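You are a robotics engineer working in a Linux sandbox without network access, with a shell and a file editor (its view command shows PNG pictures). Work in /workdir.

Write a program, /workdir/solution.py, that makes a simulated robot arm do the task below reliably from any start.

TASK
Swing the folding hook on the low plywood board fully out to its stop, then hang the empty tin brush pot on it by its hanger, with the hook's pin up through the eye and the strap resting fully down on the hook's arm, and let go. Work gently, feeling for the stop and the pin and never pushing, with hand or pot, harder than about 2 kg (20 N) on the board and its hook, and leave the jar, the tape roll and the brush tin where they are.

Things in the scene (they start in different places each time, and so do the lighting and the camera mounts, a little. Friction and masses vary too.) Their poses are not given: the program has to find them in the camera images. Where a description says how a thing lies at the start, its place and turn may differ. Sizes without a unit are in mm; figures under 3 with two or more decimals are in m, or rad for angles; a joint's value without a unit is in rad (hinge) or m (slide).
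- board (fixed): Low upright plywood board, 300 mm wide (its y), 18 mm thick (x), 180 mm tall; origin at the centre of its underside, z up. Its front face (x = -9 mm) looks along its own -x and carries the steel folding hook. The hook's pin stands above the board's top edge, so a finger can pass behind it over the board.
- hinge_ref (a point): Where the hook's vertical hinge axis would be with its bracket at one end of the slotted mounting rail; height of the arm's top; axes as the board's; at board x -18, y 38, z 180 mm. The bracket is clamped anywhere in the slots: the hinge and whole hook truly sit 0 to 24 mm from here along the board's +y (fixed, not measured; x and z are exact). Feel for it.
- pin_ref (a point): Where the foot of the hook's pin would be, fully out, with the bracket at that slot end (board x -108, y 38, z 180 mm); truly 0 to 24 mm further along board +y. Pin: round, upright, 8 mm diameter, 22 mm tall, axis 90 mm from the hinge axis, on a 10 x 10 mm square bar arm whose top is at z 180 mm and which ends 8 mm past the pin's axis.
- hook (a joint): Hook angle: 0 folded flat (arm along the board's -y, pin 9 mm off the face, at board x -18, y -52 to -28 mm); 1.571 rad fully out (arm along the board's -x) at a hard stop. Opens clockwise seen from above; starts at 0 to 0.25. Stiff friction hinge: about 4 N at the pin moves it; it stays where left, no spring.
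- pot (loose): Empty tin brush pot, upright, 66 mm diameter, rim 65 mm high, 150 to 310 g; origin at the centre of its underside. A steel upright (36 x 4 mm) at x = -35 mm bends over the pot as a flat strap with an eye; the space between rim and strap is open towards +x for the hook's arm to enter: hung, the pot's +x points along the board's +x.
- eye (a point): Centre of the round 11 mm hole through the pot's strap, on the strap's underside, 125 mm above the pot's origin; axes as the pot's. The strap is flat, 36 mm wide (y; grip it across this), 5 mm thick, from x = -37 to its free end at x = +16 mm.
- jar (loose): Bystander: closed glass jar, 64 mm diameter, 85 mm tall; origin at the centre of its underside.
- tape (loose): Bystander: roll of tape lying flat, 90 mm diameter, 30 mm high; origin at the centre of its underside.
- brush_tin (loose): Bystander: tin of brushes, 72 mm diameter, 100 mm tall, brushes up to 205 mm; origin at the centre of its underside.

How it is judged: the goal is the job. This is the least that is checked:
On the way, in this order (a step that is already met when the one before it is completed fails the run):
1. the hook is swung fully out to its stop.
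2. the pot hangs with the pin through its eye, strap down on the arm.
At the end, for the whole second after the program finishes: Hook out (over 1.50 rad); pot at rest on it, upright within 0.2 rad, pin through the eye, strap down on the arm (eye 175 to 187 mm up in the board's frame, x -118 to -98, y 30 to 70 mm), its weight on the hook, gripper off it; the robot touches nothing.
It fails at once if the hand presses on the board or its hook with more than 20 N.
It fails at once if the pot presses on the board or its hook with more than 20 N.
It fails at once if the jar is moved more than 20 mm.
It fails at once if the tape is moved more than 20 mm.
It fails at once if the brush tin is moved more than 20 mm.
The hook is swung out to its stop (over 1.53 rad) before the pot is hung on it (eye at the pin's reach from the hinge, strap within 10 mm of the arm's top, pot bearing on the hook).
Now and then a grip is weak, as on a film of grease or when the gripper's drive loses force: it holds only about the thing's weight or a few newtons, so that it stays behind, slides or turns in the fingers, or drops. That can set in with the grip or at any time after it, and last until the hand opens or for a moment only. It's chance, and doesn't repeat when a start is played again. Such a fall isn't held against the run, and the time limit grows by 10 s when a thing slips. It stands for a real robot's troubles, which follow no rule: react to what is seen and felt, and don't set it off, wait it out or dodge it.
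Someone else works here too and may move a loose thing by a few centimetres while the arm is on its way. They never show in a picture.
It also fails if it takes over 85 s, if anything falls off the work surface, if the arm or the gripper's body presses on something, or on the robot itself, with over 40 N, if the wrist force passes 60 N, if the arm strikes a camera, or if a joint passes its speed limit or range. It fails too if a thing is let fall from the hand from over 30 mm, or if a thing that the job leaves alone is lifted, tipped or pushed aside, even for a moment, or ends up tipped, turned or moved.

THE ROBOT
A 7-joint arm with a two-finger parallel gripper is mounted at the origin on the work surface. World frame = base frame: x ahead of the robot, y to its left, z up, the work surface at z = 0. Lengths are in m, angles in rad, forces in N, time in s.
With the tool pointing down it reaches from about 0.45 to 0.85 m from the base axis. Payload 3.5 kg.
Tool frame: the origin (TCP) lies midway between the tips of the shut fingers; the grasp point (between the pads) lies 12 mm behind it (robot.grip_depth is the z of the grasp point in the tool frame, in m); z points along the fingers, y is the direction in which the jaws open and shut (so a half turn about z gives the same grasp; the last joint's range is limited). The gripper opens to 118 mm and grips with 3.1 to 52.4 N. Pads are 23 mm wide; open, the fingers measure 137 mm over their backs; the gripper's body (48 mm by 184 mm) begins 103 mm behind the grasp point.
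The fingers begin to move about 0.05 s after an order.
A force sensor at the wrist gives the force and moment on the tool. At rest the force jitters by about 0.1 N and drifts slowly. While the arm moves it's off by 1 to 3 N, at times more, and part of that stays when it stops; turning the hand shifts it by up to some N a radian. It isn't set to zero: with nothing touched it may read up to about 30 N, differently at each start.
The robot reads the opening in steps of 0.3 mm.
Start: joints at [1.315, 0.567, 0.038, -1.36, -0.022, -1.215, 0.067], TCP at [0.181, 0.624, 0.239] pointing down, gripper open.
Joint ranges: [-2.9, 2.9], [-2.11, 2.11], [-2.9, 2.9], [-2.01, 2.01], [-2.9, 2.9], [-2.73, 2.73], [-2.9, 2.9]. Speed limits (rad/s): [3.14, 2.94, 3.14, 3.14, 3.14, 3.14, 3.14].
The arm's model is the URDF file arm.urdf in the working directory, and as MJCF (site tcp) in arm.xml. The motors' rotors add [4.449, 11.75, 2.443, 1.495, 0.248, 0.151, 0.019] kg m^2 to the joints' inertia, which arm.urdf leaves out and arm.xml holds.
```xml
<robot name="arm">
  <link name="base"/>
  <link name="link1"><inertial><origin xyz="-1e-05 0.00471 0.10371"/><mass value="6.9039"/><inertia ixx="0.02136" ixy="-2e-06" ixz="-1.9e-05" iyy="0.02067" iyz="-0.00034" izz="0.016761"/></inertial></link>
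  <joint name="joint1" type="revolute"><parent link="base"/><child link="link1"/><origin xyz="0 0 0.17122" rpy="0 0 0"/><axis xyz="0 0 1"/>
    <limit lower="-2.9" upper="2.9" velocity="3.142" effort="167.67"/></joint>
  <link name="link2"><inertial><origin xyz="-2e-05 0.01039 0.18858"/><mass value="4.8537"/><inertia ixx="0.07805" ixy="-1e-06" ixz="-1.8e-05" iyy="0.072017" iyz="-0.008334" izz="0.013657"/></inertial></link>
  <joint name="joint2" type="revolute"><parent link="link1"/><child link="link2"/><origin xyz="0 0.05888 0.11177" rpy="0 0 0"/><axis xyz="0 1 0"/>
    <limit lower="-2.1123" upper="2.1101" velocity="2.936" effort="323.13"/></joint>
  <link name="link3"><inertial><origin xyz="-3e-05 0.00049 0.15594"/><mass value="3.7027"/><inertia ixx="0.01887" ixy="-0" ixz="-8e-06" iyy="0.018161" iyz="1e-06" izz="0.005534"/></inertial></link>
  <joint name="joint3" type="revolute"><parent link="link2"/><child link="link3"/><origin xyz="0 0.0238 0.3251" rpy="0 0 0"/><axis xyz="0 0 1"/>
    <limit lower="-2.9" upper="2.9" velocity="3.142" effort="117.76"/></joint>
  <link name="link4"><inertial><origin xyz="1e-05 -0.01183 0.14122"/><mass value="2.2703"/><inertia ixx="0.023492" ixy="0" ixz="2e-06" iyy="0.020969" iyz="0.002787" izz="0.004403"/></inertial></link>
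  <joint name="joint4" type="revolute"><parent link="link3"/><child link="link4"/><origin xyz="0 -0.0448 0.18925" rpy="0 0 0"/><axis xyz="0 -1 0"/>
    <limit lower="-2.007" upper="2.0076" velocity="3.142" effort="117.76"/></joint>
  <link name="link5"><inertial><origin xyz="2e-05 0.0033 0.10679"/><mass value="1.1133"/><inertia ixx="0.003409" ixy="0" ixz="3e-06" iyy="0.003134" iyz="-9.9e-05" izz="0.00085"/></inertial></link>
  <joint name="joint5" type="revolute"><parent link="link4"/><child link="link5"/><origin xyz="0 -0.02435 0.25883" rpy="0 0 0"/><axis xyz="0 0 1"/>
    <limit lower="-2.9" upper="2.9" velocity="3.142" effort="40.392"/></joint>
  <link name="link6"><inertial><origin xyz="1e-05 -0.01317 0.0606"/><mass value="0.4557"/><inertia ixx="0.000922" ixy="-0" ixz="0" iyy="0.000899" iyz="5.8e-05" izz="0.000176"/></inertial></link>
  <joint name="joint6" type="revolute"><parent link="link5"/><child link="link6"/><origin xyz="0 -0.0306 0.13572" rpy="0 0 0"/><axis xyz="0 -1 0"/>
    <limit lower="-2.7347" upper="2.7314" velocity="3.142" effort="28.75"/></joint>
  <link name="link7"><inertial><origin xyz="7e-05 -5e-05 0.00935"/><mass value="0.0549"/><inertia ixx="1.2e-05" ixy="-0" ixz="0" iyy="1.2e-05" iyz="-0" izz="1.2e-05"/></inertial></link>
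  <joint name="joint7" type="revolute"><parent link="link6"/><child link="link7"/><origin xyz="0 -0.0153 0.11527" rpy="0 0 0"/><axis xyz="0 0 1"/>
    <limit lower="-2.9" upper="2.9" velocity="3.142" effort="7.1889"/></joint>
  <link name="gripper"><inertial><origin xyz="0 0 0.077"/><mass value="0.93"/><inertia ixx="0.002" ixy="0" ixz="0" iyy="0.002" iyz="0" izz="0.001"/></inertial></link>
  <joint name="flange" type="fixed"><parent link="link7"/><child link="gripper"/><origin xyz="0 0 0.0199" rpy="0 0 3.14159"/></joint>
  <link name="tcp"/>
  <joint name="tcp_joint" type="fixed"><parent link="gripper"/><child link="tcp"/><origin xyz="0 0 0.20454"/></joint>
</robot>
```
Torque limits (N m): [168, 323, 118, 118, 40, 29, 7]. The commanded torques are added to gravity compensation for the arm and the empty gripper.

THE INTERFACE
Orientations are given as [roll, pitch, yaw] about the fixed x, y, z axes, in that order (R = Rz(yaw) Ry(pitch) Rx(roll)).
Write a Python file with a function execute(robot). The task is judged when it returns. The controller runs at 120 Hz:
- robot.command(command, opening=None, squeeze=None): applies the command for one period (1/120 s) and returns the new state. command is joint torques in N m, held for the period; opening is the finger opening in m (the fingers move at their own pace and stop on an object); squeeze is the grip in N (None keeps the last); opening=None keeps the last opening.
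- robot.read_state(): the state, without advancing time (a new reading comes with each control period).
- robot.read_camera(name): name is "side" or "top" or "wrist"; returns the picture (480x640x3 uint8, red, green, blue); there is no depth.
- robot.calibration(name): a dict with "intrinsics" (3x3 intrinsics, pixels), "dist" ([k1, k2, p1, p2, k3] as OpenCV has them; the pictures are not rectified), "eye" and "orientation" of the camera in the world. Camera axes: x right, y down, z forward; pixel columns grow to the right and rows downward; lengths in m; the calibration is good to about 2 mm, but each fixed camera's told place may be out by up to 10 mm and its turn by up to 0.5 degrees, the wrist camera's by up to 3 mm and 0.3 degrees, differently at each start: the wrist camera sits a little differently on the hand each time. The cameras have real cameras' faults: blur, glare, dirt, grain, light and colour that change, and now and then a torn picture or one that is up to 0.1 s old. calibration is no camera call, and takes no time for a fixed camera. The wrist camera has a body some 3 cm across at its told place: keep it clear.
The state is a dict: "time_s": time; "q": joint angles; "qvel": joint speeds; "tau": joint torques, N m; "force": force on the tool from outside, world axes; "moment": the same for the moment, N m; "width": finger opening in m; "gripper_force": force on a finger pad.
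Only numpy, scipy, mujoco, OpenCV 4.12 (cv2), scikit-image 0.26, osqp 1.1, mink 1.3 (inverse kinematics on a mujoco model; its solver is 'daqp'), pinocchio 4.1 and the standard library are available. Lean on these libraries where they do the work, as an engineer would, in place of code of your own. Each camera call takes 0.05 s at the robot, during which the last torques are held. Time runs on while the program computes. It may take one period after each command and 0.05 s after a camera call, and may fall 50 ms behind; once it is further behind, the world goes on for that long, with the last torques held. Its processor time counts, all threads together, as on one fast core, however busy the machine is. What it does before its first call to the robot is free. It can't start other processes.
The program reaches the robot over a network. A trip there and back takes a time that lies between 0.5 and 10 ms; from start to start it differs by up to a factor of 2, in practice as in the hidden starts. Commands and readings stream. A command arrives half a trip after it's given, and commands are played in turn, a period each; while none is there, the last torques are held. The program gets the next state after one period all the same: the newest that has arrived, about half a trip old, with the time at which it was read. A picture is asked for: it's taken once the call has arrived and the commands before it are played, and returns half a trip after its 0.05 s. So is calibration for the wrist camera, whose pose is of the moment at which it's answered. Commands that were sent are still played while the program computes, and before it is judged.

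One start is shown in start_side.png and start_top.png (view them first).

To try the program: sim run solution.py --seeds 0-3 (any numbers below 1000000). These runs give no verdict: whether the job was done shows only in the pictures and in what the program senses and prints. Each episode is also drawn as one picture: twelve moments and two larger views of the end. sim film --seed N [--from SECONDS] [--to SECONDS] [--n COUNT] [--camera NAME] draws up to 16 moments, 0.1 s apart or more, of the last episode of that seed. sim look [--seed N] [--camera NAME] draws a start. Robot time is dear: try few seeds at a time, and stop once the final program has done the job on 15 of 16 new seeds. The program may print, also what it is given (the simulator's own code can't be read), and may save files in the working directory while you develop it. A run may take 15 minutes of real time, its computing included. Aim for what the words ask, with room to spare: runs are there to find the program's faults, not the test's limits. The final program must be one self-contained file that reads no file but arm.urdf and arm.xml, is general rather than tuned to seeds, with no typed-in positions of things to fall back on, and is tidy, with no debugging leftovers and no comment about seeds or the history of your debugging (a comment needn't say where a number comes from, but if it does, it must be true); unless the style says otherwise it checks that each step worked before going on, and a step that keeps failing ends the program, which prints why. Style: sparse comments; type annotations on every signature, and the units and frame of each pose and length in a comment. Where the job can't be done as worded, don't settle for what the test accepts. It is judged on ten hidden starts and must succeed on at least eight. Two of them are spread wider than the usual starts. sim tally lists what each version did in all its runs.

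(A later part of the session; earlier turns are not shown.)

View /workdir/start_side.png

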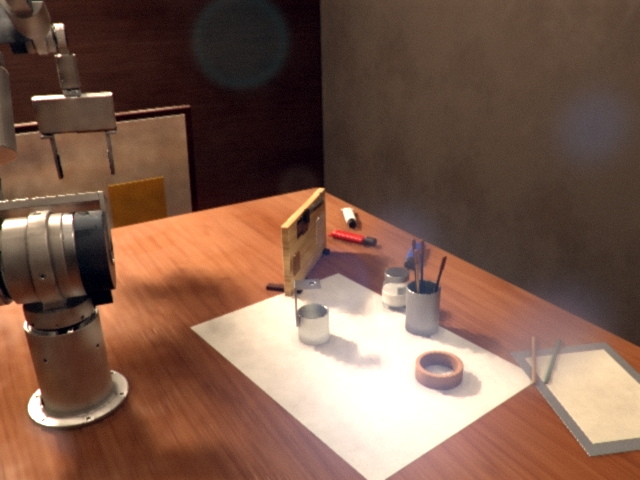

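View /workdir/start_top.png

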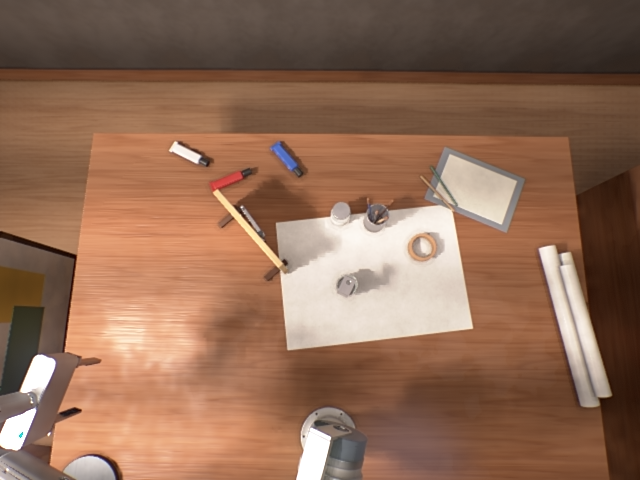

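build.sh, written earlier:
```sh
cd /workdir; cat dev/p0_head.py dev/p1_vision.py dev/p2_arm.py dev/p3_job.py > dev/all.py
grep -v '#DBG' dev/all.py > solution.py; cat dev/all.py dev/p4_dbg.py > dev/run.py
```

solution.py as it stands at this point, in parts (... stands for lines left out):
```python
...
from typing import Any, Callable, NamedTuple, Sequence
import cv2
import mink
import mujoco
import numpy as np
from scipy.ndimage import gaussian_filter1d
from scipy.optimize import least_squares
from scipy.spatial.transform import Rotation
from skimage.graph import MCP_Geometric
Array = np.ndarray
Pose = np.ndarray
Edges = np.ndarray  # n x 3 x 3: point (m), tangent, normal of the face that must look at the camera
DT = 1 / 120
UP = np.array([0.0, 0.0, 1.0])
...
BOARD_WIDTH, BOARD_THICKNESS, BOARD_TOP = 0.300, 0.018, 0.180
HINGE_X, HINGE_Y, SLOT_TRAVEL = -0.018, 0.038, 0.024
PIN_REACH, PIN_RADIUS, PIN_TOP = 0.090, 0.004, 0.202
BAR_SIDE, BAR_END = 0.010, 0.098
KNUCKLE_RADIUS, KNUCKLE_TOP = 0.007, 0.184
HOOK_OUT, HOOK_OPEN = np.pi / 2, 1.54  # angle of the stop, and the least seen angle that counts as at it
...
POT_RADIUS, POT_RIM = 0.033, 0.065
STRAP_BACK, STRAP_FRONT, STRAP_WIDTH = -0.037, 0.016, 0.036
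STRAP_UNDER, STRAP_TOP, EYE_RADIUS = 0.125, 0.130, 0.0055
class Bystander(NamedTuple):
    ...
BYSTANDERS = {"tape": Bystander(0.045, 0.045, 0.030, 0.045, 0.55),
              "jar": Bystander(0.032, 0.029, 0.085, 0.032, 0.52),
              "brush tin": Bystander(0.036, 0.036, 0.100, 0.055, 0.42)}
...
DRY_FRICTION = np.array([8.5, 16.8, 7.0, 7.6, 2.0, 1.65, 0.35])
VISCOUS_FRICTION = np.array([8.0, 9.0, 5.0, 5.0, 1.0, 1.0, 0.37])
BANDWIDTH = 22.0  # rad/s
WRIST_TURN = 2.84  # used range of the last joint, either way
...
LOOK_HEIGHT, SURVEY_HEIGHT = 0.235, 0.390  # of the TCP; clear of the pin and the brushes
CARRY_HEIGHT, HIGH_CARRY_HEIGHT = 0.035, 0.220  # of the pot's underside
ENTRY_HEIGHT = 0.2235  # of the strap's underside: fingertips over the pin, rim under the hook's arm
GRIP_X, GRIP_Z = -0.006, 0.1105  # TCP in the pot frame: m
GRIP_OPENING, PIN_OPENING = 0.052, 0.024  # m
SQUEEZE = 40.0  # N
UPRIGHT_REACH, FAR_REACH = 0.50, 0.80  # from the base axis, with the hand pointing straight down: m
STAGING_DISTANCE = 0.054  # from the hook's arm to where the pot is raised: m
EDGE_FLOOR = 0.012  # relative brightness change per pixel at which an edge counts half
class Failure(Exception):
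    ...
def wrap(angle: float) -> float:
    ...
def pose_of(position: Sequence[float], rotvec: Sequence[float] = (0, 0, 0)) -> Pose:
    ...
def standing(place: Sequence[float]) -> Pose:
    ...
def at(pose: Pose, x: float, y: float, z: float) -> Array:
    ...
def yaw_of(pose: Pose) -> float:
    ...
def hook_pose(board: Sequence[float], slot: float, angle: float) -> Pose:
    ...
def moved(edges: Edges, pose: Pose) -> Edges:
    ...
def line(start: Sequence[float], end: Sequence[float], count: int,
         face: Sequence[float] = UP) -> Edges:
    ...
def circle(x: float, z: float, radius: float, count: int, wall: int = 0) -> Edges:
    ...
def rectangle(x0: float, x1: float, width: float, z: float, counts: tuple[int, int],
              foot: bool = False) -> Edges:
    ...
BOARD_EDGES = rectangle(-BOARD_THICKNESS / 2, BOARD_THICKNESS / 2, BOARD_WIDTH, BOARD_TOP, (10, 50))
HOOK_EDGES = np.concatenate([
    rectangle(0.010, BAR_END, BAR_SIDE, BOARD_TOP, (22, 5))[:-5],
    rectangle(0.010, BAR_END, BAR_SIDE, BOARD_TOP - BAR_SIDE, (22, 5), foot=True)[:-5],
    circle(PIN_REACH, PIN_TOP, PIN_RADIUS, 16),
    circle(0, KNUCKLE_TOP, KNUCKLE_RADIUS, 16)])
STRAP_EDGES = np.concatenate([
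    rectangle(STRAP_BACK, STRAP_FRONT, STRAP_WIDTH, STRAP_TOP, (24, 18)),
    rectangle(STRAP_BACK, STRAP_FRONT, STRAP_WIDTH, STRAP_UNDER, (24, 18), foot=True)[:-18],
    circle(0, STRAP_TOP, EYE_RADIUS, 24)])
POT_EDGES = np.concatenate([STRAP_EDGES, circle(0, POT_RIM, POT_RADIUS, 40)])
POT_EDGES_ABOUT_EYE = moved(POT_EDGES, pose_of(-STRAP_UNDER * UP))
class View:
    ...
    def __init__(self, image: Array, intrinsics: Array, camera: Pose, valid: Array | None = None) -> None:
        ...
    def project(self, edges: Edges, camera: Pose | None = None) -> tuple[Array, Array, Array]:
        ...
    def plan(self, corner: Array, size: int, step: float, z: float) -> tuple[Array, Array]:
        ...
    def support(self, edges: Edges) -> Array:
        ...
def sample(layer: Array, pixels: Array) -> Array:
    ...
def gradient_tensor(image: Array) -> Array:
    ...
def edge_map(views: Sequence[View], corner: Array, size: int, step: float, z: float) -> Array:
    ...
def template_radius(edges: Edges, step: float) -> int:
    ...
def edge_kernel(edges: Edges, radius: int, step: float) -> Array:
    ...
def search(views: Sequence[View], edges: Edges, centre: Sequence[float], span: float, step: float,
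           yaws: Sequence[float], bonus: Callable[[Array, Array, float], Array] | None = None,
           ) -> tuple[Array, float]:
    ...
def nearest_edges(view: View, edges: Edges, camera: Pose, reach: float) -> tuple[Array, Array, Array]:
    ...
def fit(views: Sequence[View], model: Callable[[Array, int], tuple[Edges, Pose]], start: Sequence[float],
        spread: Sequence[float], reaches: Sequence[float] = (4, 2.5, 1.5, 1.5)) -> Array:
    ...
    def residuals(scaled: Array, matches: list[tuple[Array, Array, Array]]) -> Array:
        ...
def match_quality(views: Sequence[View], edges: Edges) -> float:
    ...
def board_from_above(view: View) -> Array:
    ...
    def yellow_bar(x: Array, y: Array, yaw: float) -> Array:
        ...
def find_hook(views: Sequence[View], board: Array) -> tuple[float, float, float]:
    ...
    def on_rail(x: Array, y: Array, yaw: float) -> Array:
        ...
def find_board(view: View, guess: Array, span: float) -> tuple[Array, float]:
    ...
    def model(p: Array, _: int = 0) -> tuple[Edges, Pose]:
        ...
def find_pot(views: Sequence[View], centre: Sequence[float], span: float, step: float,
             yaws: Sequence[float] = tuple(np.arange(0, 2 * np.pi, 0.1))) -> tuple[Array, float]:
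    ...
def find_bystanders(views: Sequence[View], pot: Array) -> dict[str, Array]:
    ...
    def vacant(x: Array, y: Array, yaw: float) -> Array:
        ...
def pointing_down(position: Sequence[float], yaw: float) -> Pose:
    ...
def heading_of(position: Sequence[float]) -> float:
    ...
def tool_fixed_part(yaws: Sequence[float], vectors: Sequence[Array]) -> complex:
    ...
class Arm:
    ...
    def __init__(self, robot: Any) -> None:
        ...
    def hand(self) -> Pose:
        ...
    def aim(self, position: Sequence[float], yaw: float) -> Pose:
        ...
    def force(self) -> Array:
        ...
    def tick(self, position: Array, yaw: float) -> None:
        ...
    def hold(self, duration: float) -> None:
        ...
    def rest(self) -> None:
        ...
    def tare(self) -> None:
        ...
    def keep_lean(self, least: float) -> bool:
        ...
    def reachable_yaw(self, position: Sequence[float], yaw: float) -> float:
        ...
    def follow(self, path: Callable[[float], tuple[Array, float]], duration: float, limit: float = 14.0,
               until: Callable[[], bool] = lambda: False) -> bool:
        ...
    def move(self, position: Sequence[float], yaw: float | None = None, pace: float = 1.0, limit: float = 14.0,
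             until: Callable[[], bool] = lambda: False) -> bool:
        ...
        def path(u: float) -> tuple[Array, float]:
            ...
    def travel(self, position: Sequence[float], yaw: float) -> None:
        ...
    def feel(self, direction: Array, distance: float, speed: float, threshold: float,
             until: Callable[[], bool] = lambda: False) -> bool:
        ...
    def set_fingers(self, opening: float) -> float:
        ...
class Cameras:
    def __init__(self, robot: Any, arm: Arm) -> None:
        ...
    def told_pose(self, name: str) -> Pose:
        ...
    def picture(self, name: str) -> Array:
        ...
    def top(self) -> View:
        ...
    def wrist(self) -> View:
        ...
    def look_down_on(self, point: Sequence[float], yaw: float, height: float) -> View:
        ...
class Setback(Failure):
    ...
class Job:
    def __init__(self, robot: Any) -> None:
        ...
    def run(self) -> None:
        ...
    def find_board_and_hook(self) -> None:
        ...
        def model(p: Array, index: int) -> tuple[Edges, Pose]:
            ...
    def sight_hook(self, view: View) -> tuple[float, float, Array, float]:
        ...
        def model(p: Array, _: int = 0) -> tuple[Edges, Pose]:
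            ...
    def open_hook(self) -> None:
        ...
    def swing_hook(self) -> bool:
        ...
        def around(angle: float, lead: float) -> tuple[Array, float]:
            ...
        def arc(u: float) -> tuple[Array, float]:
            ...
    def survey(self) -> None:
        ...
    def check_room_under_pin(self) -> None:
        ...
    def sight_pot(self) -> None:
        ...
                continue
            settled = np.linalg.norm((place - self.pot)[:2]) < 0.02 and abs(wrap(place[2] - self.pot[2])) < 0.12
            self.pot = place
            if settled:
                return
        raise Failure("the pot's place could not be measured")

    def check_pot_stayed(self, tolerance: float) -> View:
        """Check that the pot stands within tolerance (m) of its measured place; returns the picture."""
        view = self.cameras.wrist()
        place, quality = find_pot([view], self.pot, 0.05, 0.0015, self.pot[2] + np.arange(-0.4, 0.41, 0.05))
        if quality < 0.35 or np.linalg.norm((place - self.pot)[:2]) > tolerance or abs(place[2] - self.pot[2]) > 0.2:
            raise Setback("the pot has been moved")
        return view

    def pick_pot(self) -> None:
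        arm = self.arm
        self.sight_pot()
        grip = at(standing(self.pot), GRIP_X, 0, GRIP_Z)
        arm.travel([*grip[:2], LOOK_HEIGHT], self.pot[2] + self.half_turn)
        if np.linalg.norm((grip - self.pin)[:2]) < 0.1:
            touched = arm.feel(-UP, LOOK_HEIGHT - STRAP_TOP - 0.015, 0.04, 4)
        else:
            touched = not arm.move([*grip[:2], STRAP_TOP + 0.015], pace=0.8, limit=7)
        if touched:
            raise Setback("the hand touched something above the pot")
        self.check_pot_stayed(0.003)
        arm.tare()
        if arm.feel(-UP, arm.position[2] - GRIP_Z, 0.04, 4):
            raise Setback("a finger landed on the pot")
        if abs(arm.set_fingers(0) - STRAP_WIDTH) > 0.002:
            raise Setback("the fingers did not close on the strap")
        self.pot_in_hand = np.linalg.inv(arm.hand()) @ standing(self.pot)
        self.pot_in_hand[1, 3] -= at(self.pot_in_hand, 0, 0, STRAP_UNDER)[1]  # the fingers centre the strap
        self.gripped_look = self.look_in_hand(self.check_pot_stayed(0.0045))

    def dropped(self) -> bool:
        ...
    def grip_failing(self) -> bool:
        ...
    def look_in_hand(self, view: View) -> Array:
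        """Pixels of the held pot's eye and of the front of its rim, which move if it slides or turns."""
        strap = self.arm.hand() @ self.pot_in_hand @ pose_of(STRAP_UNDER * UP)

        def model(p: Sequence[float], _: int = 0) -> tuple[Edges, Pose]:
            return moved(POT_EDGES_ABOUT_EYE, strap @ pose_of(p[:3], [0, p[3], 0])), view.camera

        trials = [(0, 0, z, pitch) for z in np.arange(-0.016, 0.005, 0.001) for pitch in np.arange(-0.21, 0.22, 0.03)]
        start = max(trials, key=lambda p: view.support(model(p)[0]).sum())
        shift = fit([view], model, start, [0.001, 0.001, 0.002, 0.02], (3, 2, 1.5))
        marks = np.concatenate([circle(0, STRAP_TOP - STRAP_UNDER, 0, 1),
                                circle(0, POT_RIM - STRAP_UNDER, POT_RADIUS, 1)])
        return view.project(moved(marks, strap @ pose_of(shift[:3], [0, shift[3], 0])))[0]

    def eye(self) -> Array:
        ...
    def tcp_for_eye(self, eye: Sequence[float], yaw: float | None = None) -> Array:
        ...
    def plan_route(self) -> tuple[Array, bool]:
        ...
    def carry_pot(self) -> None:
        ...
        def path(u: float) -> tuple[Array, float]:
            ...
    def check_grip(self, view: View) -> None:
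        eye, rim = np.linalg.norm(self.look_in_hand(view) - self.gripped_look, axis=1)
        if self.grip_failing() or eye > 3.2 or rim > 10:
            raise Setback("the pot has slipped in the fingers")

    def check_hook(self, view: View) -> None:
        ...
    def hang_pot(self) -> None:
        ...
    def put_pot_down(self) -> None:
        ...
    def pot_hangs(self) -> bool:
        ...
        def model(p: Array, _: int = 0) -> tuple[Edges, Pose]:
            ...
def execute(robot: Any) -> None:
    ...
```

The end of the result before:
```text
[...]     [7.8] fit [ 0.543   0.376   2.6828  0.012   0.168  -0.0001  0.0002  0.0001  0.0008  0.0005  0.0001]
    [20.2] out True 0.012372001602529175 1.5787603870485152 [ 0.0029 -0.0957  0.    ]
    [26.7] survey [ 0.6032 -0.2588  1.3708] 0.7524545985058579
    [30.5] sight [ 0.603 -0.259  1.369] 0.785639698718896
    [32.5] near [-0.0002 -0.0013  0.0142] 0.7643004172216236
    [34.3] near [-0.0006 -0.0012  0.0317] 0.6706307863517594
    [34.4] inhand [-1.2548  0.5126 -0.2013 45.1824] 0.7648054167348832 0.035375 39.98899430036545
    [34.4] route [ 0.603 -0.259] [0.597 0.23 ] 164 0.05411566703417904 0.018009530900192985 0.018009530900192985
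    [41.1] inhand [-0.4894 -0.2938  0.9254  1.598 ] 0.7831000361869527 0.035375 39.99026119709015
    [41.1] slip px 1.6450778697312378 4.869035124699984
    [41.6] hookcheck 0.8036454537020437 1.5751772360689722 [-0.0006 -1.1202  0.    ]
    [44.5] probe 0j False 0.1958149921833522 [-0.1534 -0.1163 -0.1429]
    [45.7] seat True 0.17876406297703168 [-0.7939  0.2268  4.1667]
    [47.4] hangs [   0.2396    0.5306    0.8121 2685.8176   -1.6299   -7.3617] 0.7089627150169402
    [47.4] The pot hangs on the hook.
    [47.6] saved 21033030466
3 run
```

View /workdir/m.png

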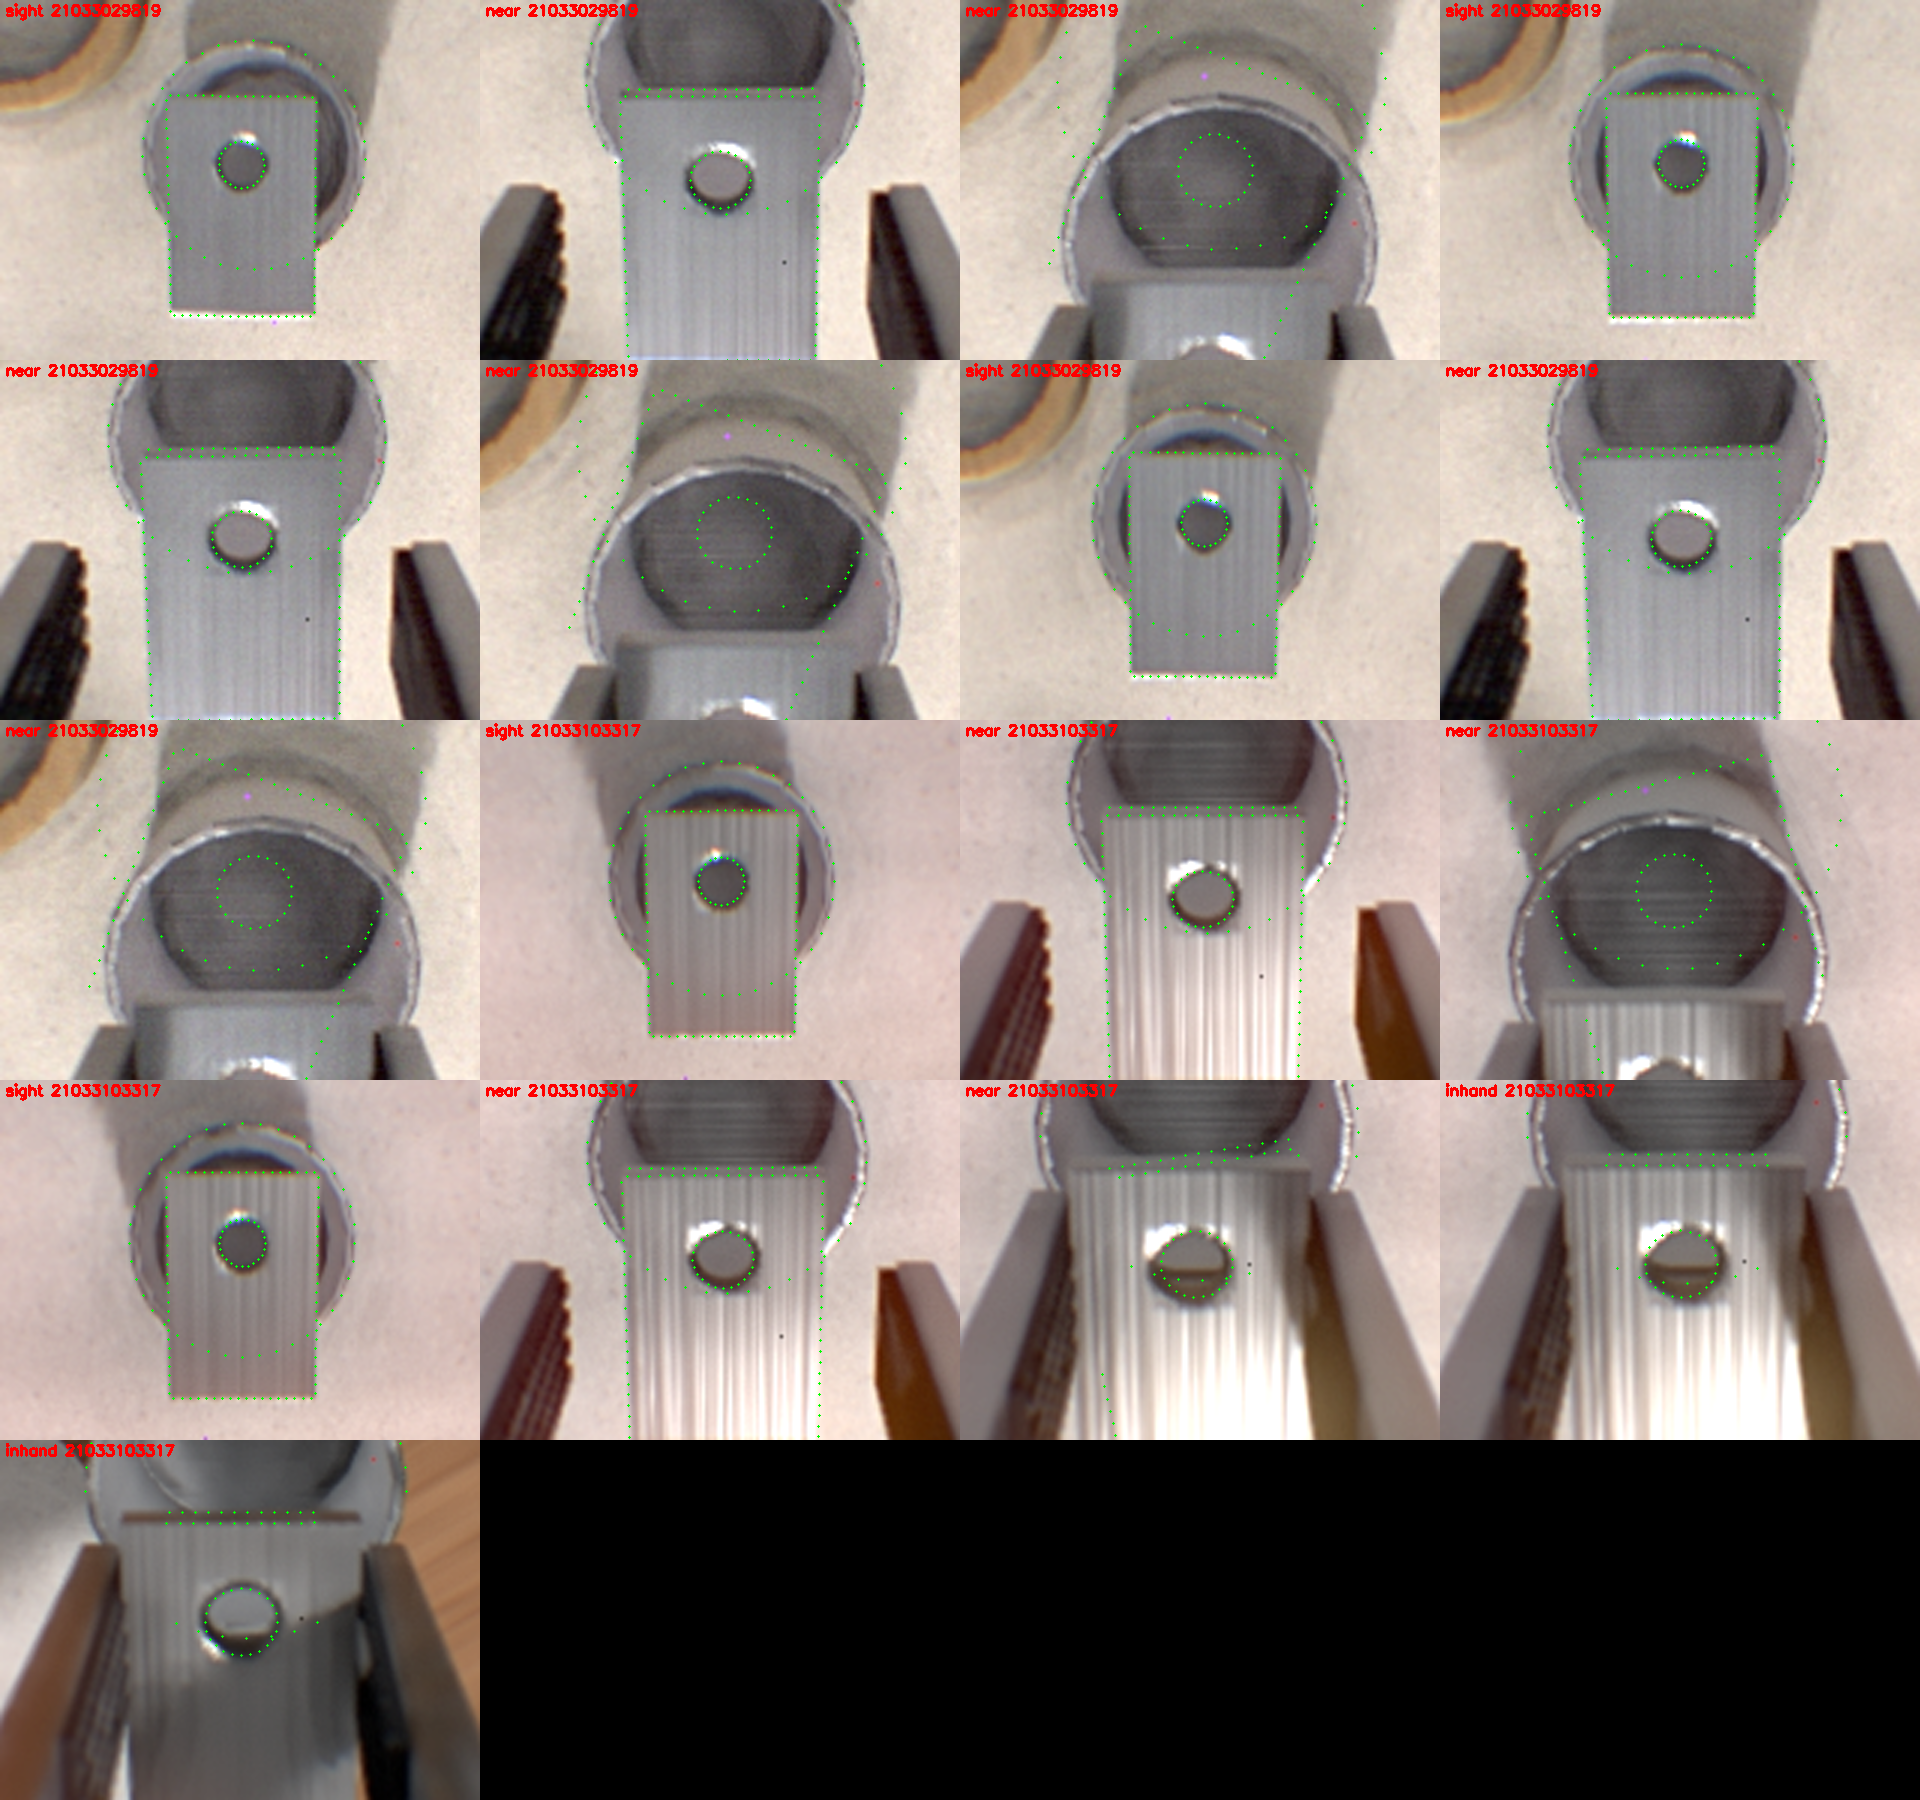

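```bash
cd /workdir; python - <<'E'
exec(open('dev/ed.py').read())
j=open('dev/p3_job.py').read()
j=rep(j,'''    def check_pot_stayed(self, tolerance: float) -> View:
        """Check that the pot stands within tolerance (m) of its measured place; returns the picture."""
''',"    def check_pot_stayed(self) -> None:\n")
j=rep(j,"> tolerance or","> 0.003 or")
j=rep(j,'''moved")
        return view
''','''moved")
''')
j=rep(j,"self.check_pot_stayed(0.003)","self.check_pot_stayed()")
j=rep(j,"        self.gripped_look = self.look_in_hand(self.check_pot_stayed(0.0045))\n",'''        self.gripped_look = self.look_in_hand(self.cameras.wrist())
        print('gripped', self.gripped_look.ravel())  #DBG
        if np.linalg.norm(self.gripped_look[0]) > 9:
            raise Setback("the pot is not where it should be between the fingers")
''')
j=rep(j,'''"""Pixels of the held pot's eye and of the front of its rim, which move if it slides or turns."""''','''"""How far, in pixels, the held pot's eye and the front of its rim are seen from their expected places."""''')
j=rep(j,"        marks = np.concatenate([circle(0, STRAP_TOP","        if match_quality([view], model(shift)[0]) < 0.35:\n            raise Setback(\"the pot is not seen between the fingers\")\n        marks = np.concatenate([circle(0, STRAP_TOP")
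j=rep(j,"        return view.project(moved(marks, strap @ pose_of(shift[:3], [0, shift[3], 0])))[0]\n","        seen = strap @ pose_of(shift[:3], [0, shift[3], 0])\n        return view.project(moved(marks, seen))[0] - view.project(moved(marks, strap))[0]\n")
j=rep(j,'raise Setback("the pot has slipped in the fingers")','raise Setback(f"the pot has slipped in the fingers (eye {eye:.1f}, rim {rim:.1f} pixels)")')
open('dev/p3_job.py','w').write(j)
E
sh dev/build.sh; awk 'length>120{print FILENAME": "FNR}' solution.py; sed 's/< 68:/< 0:/' dev/run.py > dev/r3.py; sim run dev/r3.py --seeds 1007,1005,1001 > out6.txt; grep -vE "\] (top|board|hook|drag|tape|jar|brush|fit|out|survey) |drawn" out6.txt
```

```text
seed 1007: ran (44.58 s, 3.85 s of it while the program computed)
  peaks (forces smoothed over 0.04 s; joint_speed as a share of its limit): {'wrist_N': 9.23, 'joint_speed': 0.78}; upsets: ['pot was moved 19 mm at 26.9 s']
  printed:
    [28.0] sight [ 0.5521 -0.2441  5.2908] 0.7489172370291999
    [29.9] near [ 0.0007 -0.0003  0.0166] 0.7166381394723073
    [31.8] inhand [ 0.6118 -0.289   1.5619  5.1249] 0.7037993717373794 0.035375 39.97671335935593
    [31.8] gripped [ 0.5411  0.1039  0.4383 -0.0972]
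    [31.8] route [ 0.5521 -0.2441] [0.5521 0.0439] 97 0.02245070030989417 0.01737555810041181 0.01737555810041181
    [36.7] inhand [ 0.6779 -0.3198  0.9477 39.5095] 0.7572239242372674 0.035375 39.97970670461655
    [36.7] slip px 1.0241532747090605 2.8144995298551025
    [37.3] hookcheck 0.580250071622479 1.587389400710782 [ 0.0114  0.2962 -0.    ]
    [40.2] probe 0j False 0.1958232629037355 [-0.079  -0.4393 -0.218 ]
    [41.4] seat True 0.17881907502857092 [-0.8007  0.4903  4.3224]
    [43.1] hangs [  -0.2918    0.2663   -2.475  2347.4985   10.4615    2.5319] 0.6059427826041534
    [43.1] The pot hangs on the hook.
    [43.3] saved 21207771978
seed 1005: ran (45.95 s, 3.52 s of it while the program computed)
  peaks (forces smoothed over 0.04 s; joint_speed as a share of its limit): {'wrist_N': 9.29, 'joint_speed': 0.76}
  printed:
    [28.2] sight [ 0.4801 -0.1447  4.2948] 0.7816981426672417
    [30.2] near [ 0.0009  0.0011 -0.0032] 0.6909050378348762
    [32.1] inhand [-0.6687  0.6609  1.6036  6.6957] 0.6512959493271296 0.035375 39.99179005622864
    [32.1] gripped [-1.491   2.7225 -1.1279  2.1816]
    [32.1] route [ 0.4801 -0.1447] [0.5191 0.2393] 129 0.11970051267512469 0.0177334969481655 0.0177334969481655
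    [38.1] inhand [-0.5998  0.1041  1.9849  1.9738] 0.8137828999975106 0.035375 39.99284952878952
    [38.1] slip px 1.2319942038390046 1.0147142188473124
    [38.6] hookcheck 0.7893400424584677 1.5712994405002447 [-0.0018 -1.086   0.    ]
    [41.5] probe 0j False 0.1958217762383876 [ 0.0638 -0.0058 -0.5906]
    [42.8] seat True 0.17884606291578348 [-1.1131  0.3087  4.1803]
    [44.4] hangs [   0.2457   -0.7282    0.0383 2587.7542   -3.8729  -13.2446] 0.6713032315207363
    [44.4] The pot hangs on the hook.
    [44.6] saved 21207623885
seed 1001: ran (52.41 s, 4.42 s of it while the program computed)
  peaks (forces smoothed over 0.04 s; joint_speed as a share of its limit): {'wrist_N': 10.0, 'joint_speed': 0.78}; upsets: ['pot was moved 31 mm at 30.5 s']
  printed:
    [29.4] sight [ 0.3996 -0.2206  4.478 ] 0.7574579716748296
    [31.4] near [0.0167 0.0267 0.0031] 0.8305331654538745
    [31.4] 31.4 s: the pot has been moved
    [33.6] sight [ 0.4166 -0.1943  4.4785] 0.750251047189957
    [34.7] sight [ 0.4167 -0.1942  4.4788] 0.749908988923794
    [36.7] near [-0.     -0.0001  0.0037] 0.7907418509235136
    [38.5] inhand [ 0.7499  0.7417  1.5387 -0.2164] 0.7610264548980731 0.035375 39.999397695064545
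    [38.5] gripped [-1.4433  0.072  -1.1576 -0.6917]
    [38.5] route [ 0.4167 -0.1942] [0.5967 0.0638] 101 0.1350024251216807 0.018136425121954222 0.018136425121954222
    [44.5] inhand [-0.2854 -0.6665 -1.1721 43.3755] 0.8474332340420431 0.035375 39.99946027994156
    [44.5] slip px 2.9491621612715555 4.963557893527959
    [45.0] hookcheck 0.820194460888189 1.5845492960123004 [ 0.0069 -0.8935  0.    ]
    [47.9] probe 0j False 0.19586126381052638 [ 0.0355 -0.4558 -0.1373]
    [49.2] seat True 0.1785140019206679 [-0.0781  0.6527  4.1716]
    [50.9] hangs [  -0.1743    0.2442   -1.3999 2692.9252  -27.5286   41.2928] 0.6243227190334889
    [50.9] The pot hangs on the hook.
    [51.1] saved 21207690586
3 run
```

```bash
cd /workdir; python - <<'E'
exec(open('dev/ed.py').read())
j=open('dev/p3_job.py').read()
j=rep(j,"        eye, rim = np.linalg.norm(self.look_in_hand(view) - self.gripped_look, axis=1)\n","        eye, rim = np.abs(self.look_in_hand(view) - self.gripped_look)[:, 1]  # sliding and turning show in the rows\n")
open('dev/p3_job.py','w').write(j)
E
sh dev/build.sh; awk 'length>120{print FILENAME": "FNR}' solution.py; sim run solution.py --seeds 2000-2015 | tee final2.txt | grep -v drawn
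```

```text
seed 2000: ran (46.28 s, 4.75 s of it while the program computed)
  peaks (forces smoothed over 0.04 s; joint_speed as a share of its limit): {'wrist_N': 9.35, 'joint_speed': 0.77}; upsets: ['pot was moved 18 mm at 28.3 s']
  printed:
    The pot hangs on the hook.
seed 2001: ran (45.9 s, 5.01 s of it while the program computed)
  peaks (forces smoothed over 0.04 s; joint_speed as a share of its limit): {'wrist_N': 9.17, 'joint_speed': 0.78}
  printed:
    The pot hangs on the hook.
seed 2002: ran (48.43 s, 4.25 s of it while the program computed)
  peaks (forces smoothed over 0.04 s; joint_speed as a share of its limit): {'wrist_N': 8.62, 'joint_speed': 0.75}
  printed:
    The pot hangs on the hook.
seed 2003: ran (56.43 s, 3.98 s of it while the program computed)
  peaks (forces smoothed over 0.04 s; joint_speed as a share of its limit): {'wrist_N': 10.89, 'joint_speed': 0.76}
  printed:
    34.4 s: the pot stood too near the base for an upright grip, so it is moved out
    The pot hangs on the hook.
seed 2004: ran (29.55 s, 3.93 s of it while the program computed)
  peaks (forces smoothed over 0.04 s; joint_speed as a share of its limit): {'wrist_N': 9.31, 'joint_speed': 0.79}
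  printed:
    Stopped: the jar stands where the pot has to hang, 51 mm from the pin's axis, and must not be moved.
seed 2005: ran (47.06 s, 4.36 s of it while the program computed)
  peaks (forces smoothed over 0.04 s; joint_speed as a share of its limit): {'wrist_N': 9.55, 'joint_speed': 0.78}; upsets: ['pot was moved 27 mm at 14.1 s']
  printed:
    The pot hangs on the hook.
seed 2006: ran (48.4 s, 4.95 s of it while the program computed)
  peaks (forces smoothed over 0.04 s; joint_speed as a share of its limit): {'wrist_N': 8.57, 'joint_speed': 0.78}; upsets: ['pot was moved 24 mm at 28.9 s']
  printed:
    The pot hangs on the hook.
seed 2007: ran (48.78 s, 4.19 s of it while the program computed)
  peaks (forces smoothed over 0.04 s; joint_speed as a share of its limit): {'wrist_N': 10.03, 'joint_speed': 0.79}; upsets: ['pot was moved 34 mm at 28.2 s']
  printed:
    The pot hangs on the hook.
seed 2008: ran (47.93 s, 4.6 s of it while the program computed)
  peaks (forces smoothed over 0.04 s; joint_speed as a share of its limit): {'wrist_N': 8.83, 'joint_speed': 0.76}
  printed:
    The pot hangs on the hook.
seed 2009: ran (49.25 s, 4.92 s of it while the program computed)
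  peaks (forces smoothed over 0.04 s; joint_speed as a share of its limit): {'wrist_N': 8.99, 'joint_speed': 0.76}; upsets: ['pot was moved 31 mm at 28.7 s']
  printed:
    The pot hangs on the hook.
seed 2010: ran (45.57 s, 4.62 s of it while the program computed)
  peaks (forces smoothed over 0.04 s; joint_speed as a share of its limit): {'wrist_N': 10.2, 'joint_speed': 0.77}
  printed:
    The pot hangs on the hook.
seed 2011: ran (50.84 s, 5.01 s of it while the program computed)
  peaks (forces smoothed over 0.04 s; joint_speed as a share of its limit): {'wrist_N': 9.37, 'joint_speed': 0.77}; upsets: ['pot was moved 30 mm at 30.5 s']
  printed:
    31.4 s: the pot has been moved
    The pot hangs on the hook.
seed 2012: ran (46.77 s, 4.77 s of it while the program computed)
  peaks (forces smoothed over 0.04 s; joint_speed as a share of its limit): {'wrist_N': 8.56, 'joint_speed': 0.77}
  printed:
    The pot hangs on the hook.
seed 2013: ran (47.08 s, 4.53 s of it while the program computed)
  peaks (forces smoothed over 0.04 s; joint_speed as a share of its limit): {'wrist_N': 9.43, 'joint_speed': 0.76}; upsets: ['pot was moved 24 mm at 28.6 s']
  printed:
    The pot hangs on the hook.
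seed 2014: ran (62.01 s, 5.67 s of it while the program computed)
  peaks (forces smoothed over 0.04 s; joint_speed as a share of its limit): {'wrist_N': 13.41, 'joint_speed': 0.77}; upsets: ['pot was moved 28 mm at 29.9 s']
  printed:
    36.5 s: the grip failed or the pot touched something while it was carried
    43.4 s: the grip failed or the pot touched something while it was carried
    The pot hangs on the hook.
seed 2015: ran (58.63 s, 5.08 s of it while the program computed)
  peaks (forces smoothed over 0.04 s; joint_speed as a share of its limit): {'wrist_N': 9.0, 'joint_speed': 0.77}; upsets: ['pot was moved 31 mm at 28.9 s']
  printed:
    38.5 s: the grip failed or the pot touched something while it was carried
    The pot hangs on the hook.
16 run
```

```bash
cd /workdir; python - <<'E'
import cv2,numpy as np
F=[l.split()[-1] for l in open('final2.txt') if 'drawn' in l]
ims=[]
for f in F:
    im=cv2.imread(f)[675:,:600]; im=np.clip(im*(245/np.percentile(im,98)),0,255).astype(np.uint8)
    im=cv2.resize(im,(480,360)); cv2.putText(im,f[-8:-4],(400,25),0,.8,(0,0,255),2); ims.append(im)
cv2.imwrite('m.png',np.vstack([np.hstack(ims[i:i+4]) for i in range(0,16,4)]))
E
sim film --seed 2014 --from 33 --to 48 --n 16 --camera side; sim film --seed 2015 --from 34 --to 45 --n 12 --camera side; sim tally | tail -8
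```

View /workdir/m.png

```text
picture: /workdir/pics/part_1_2014.png
picture: /workdir/pics/part_2_2015.png
version 14, dev/ic.py: 1 runs, on seeds 11; peak wrist force 10 N, highest fall 43 mm, largest shift of a thing to be left alone 0 mm
version 15, dev/ia.py: 1 runs, on seeds 2; peak wrist force 10 N, highest fall 2 mm, largest shift of a thing to be left alone 0 mm
version 16, dev/run.py: 2 runs, on seeds 20,31; peak wrist force 10 N, highest fall 0 mm, largest shift of a thing to be left alone 0 mm
version 17, dev/ia.py: 1 runs, on seeds 7; peak wrist force 9 N, highest fall 1 mm, largest shift of a thing to be left alone 0 mm
version 18, solution.py: 16 runs, on seeds 1000-1015; peak wrist force 10 N, highest fall 0 mm, largest shift of a thing to be left alone 0 mm
version 19, dev/r3.py: 3 runs, on seeds 1005,1007,1012; peak wrist force 10 N, highest fall 0 mm, largest shift of a thing to be left alone 0 mm
version 20, dev/r3.py: 3 runs, on seeds 1001,1005,1007; peak wrist force 10 N, highest fall 0 mm, largest shift of a thing to be left alone 0 mm
version 21, solution.py as it stands: 16 runs, on seeds 2000-2015; peak wrist force 13 N, highest fall 7 mm, largest shift of a thing to be left alone 0 mm
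```

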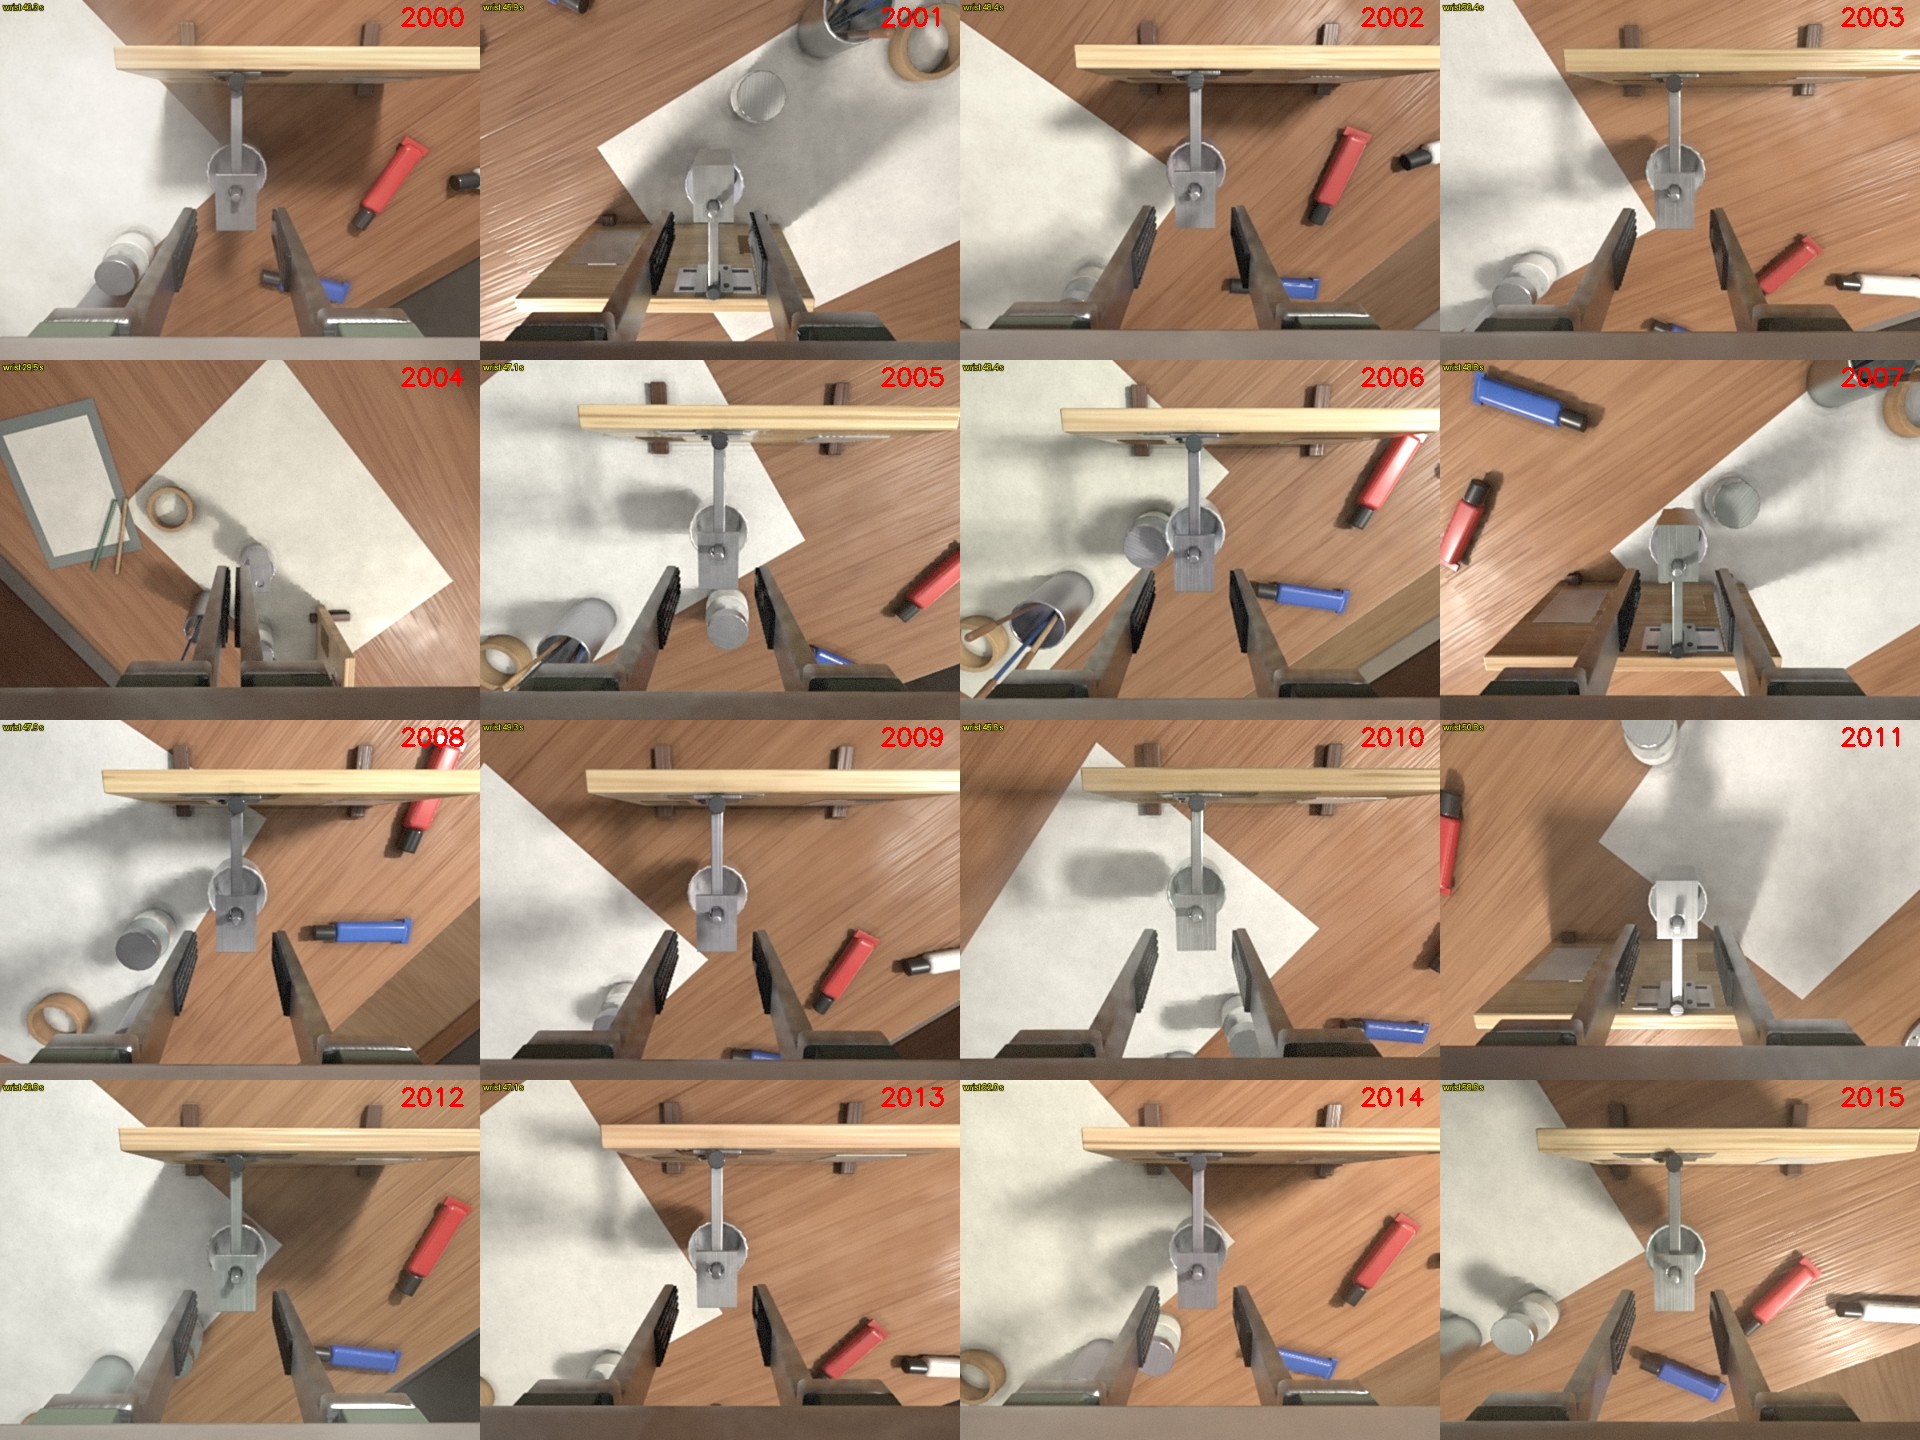

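View /workdir/pics/part_1_2014.png

```bash
cd /workdir; sim tally; grep -nE "DBG|dbg|seed|open\(" solution.py; python - <<'E'
import ast
t=ast.parse(open('solution.py').read())
print([n.name for n in ast.walk(t) if isinstance(n,ast.FunctionDef) and (n.returns is None or any(a.annotation is None and a.arg!='self' for a in n.args.args))])
names={n.id for n in ast.walk(t) if isinstance(n,ast.Name) and isinstance(n.ctx,ast.Load)}|{n.attr for n in ast.walk(t) if isinstance(n,ast.Attribute)}
print([n.id for n in ast.walk(t) if isinstance(n,ast.Name) and isinstance(n.ctx,ast.Store) and n.id not in names],[n.name for n in ast.walk(t) if isinstance(n,ast.FunctionDef) and n.name not in names])
E
```

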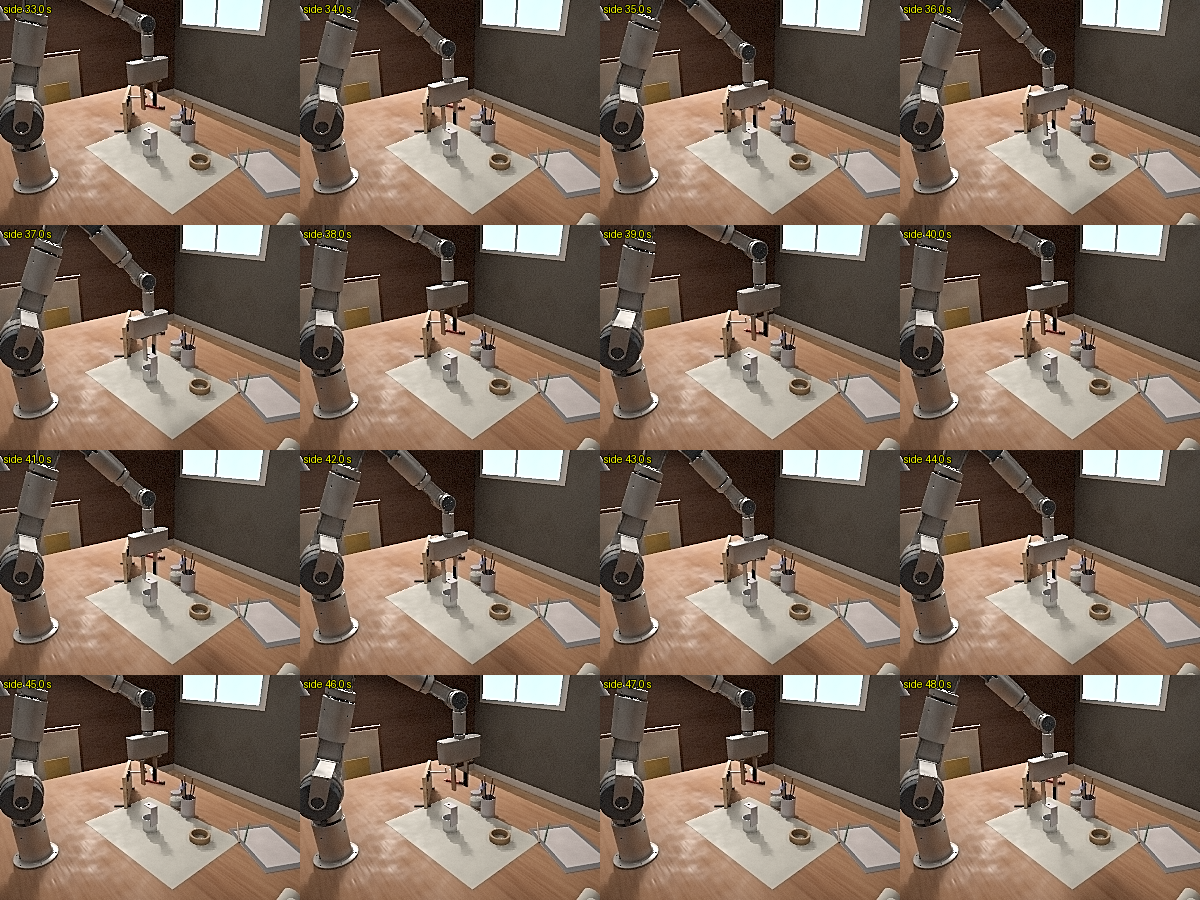

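```text
versions 1-9: 29 runs
version 10, dev/ib.py: 1 runs, on seeds 6; peak wrist force 8 N, highest fall 69 mm, largest shift of a thing to be left alone 0 mm
version 11, dev/ic.py: 1 runs, on seeds 12; peak wrist force 9 N, highest fall 0 mm, largest shift of a thing to be left alone 0 mm
version 12, dev/run.py: 8 runs, on seeds 16-17,20,27,29,31-32,35; peak wrist force 10 N, highest fall 0 mm, largest shift of a thing to be left alone 0 mm
version 13, dev/ib.py: 1 runs, on seeds 4; peak wrist force 9 N, highest fall 25 mm, largest shift of a thing to be left alone 0 mm
version 14, dev/ic.py: 1 runs, on seeds 11; peak wrist force 10 N, highest fall 43 mm, largest shift of a thing to be left alone 0 mm
version 15, dev/ia.py: 1 runs, on seeds 2; peak wrist force 10 N, highest fall 2 mm, largest shift of a thing to be left alone 0 mm
version 16, dev/run.py: 2 runs, on seeds 20,31; peak wrist force 10 N, highest fall 0 mm, largest shift of a thing to be left alone 0 mm
version 17, dev/ia.py: 1 runs, on seeds 7; peak wrist force 9 N, highest fall 1 mm, largest shift of a thing to be left alone 0 mm
version 18, solution.py: 16 runs, on seeds 1000-1015; peak wrist force 10 N, highest fall 0 mm, largest shift of a thing to be left alone 0 mm
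version 19, dev/r3.py: 3 runs, on seeds 1005,1007,1012; peak wrist force 10 N, highest fall 0 mm, largest shift of a thing to be left alone 0 mm
version 20, dev/r3.py: 3 runs, on seeds 1001,1005,1007; peak wrist force 10 N, highest fall 0 mm, largest shift of a thing to be left alone 0 mm
version 21, solution.py as it stands: 16 runs, on seeds 2000-2015; peak wrist force 13 N, highest fall 7 mm, largest shift of a thing to be left alone 0 mm
[]
['_', '_', '_', '_', '_', '_', '_', '_', '_', '_', '_', '_', '_', '_', '_'] ['execute', '__init__', '__init__', '__init__', '__init__']
```

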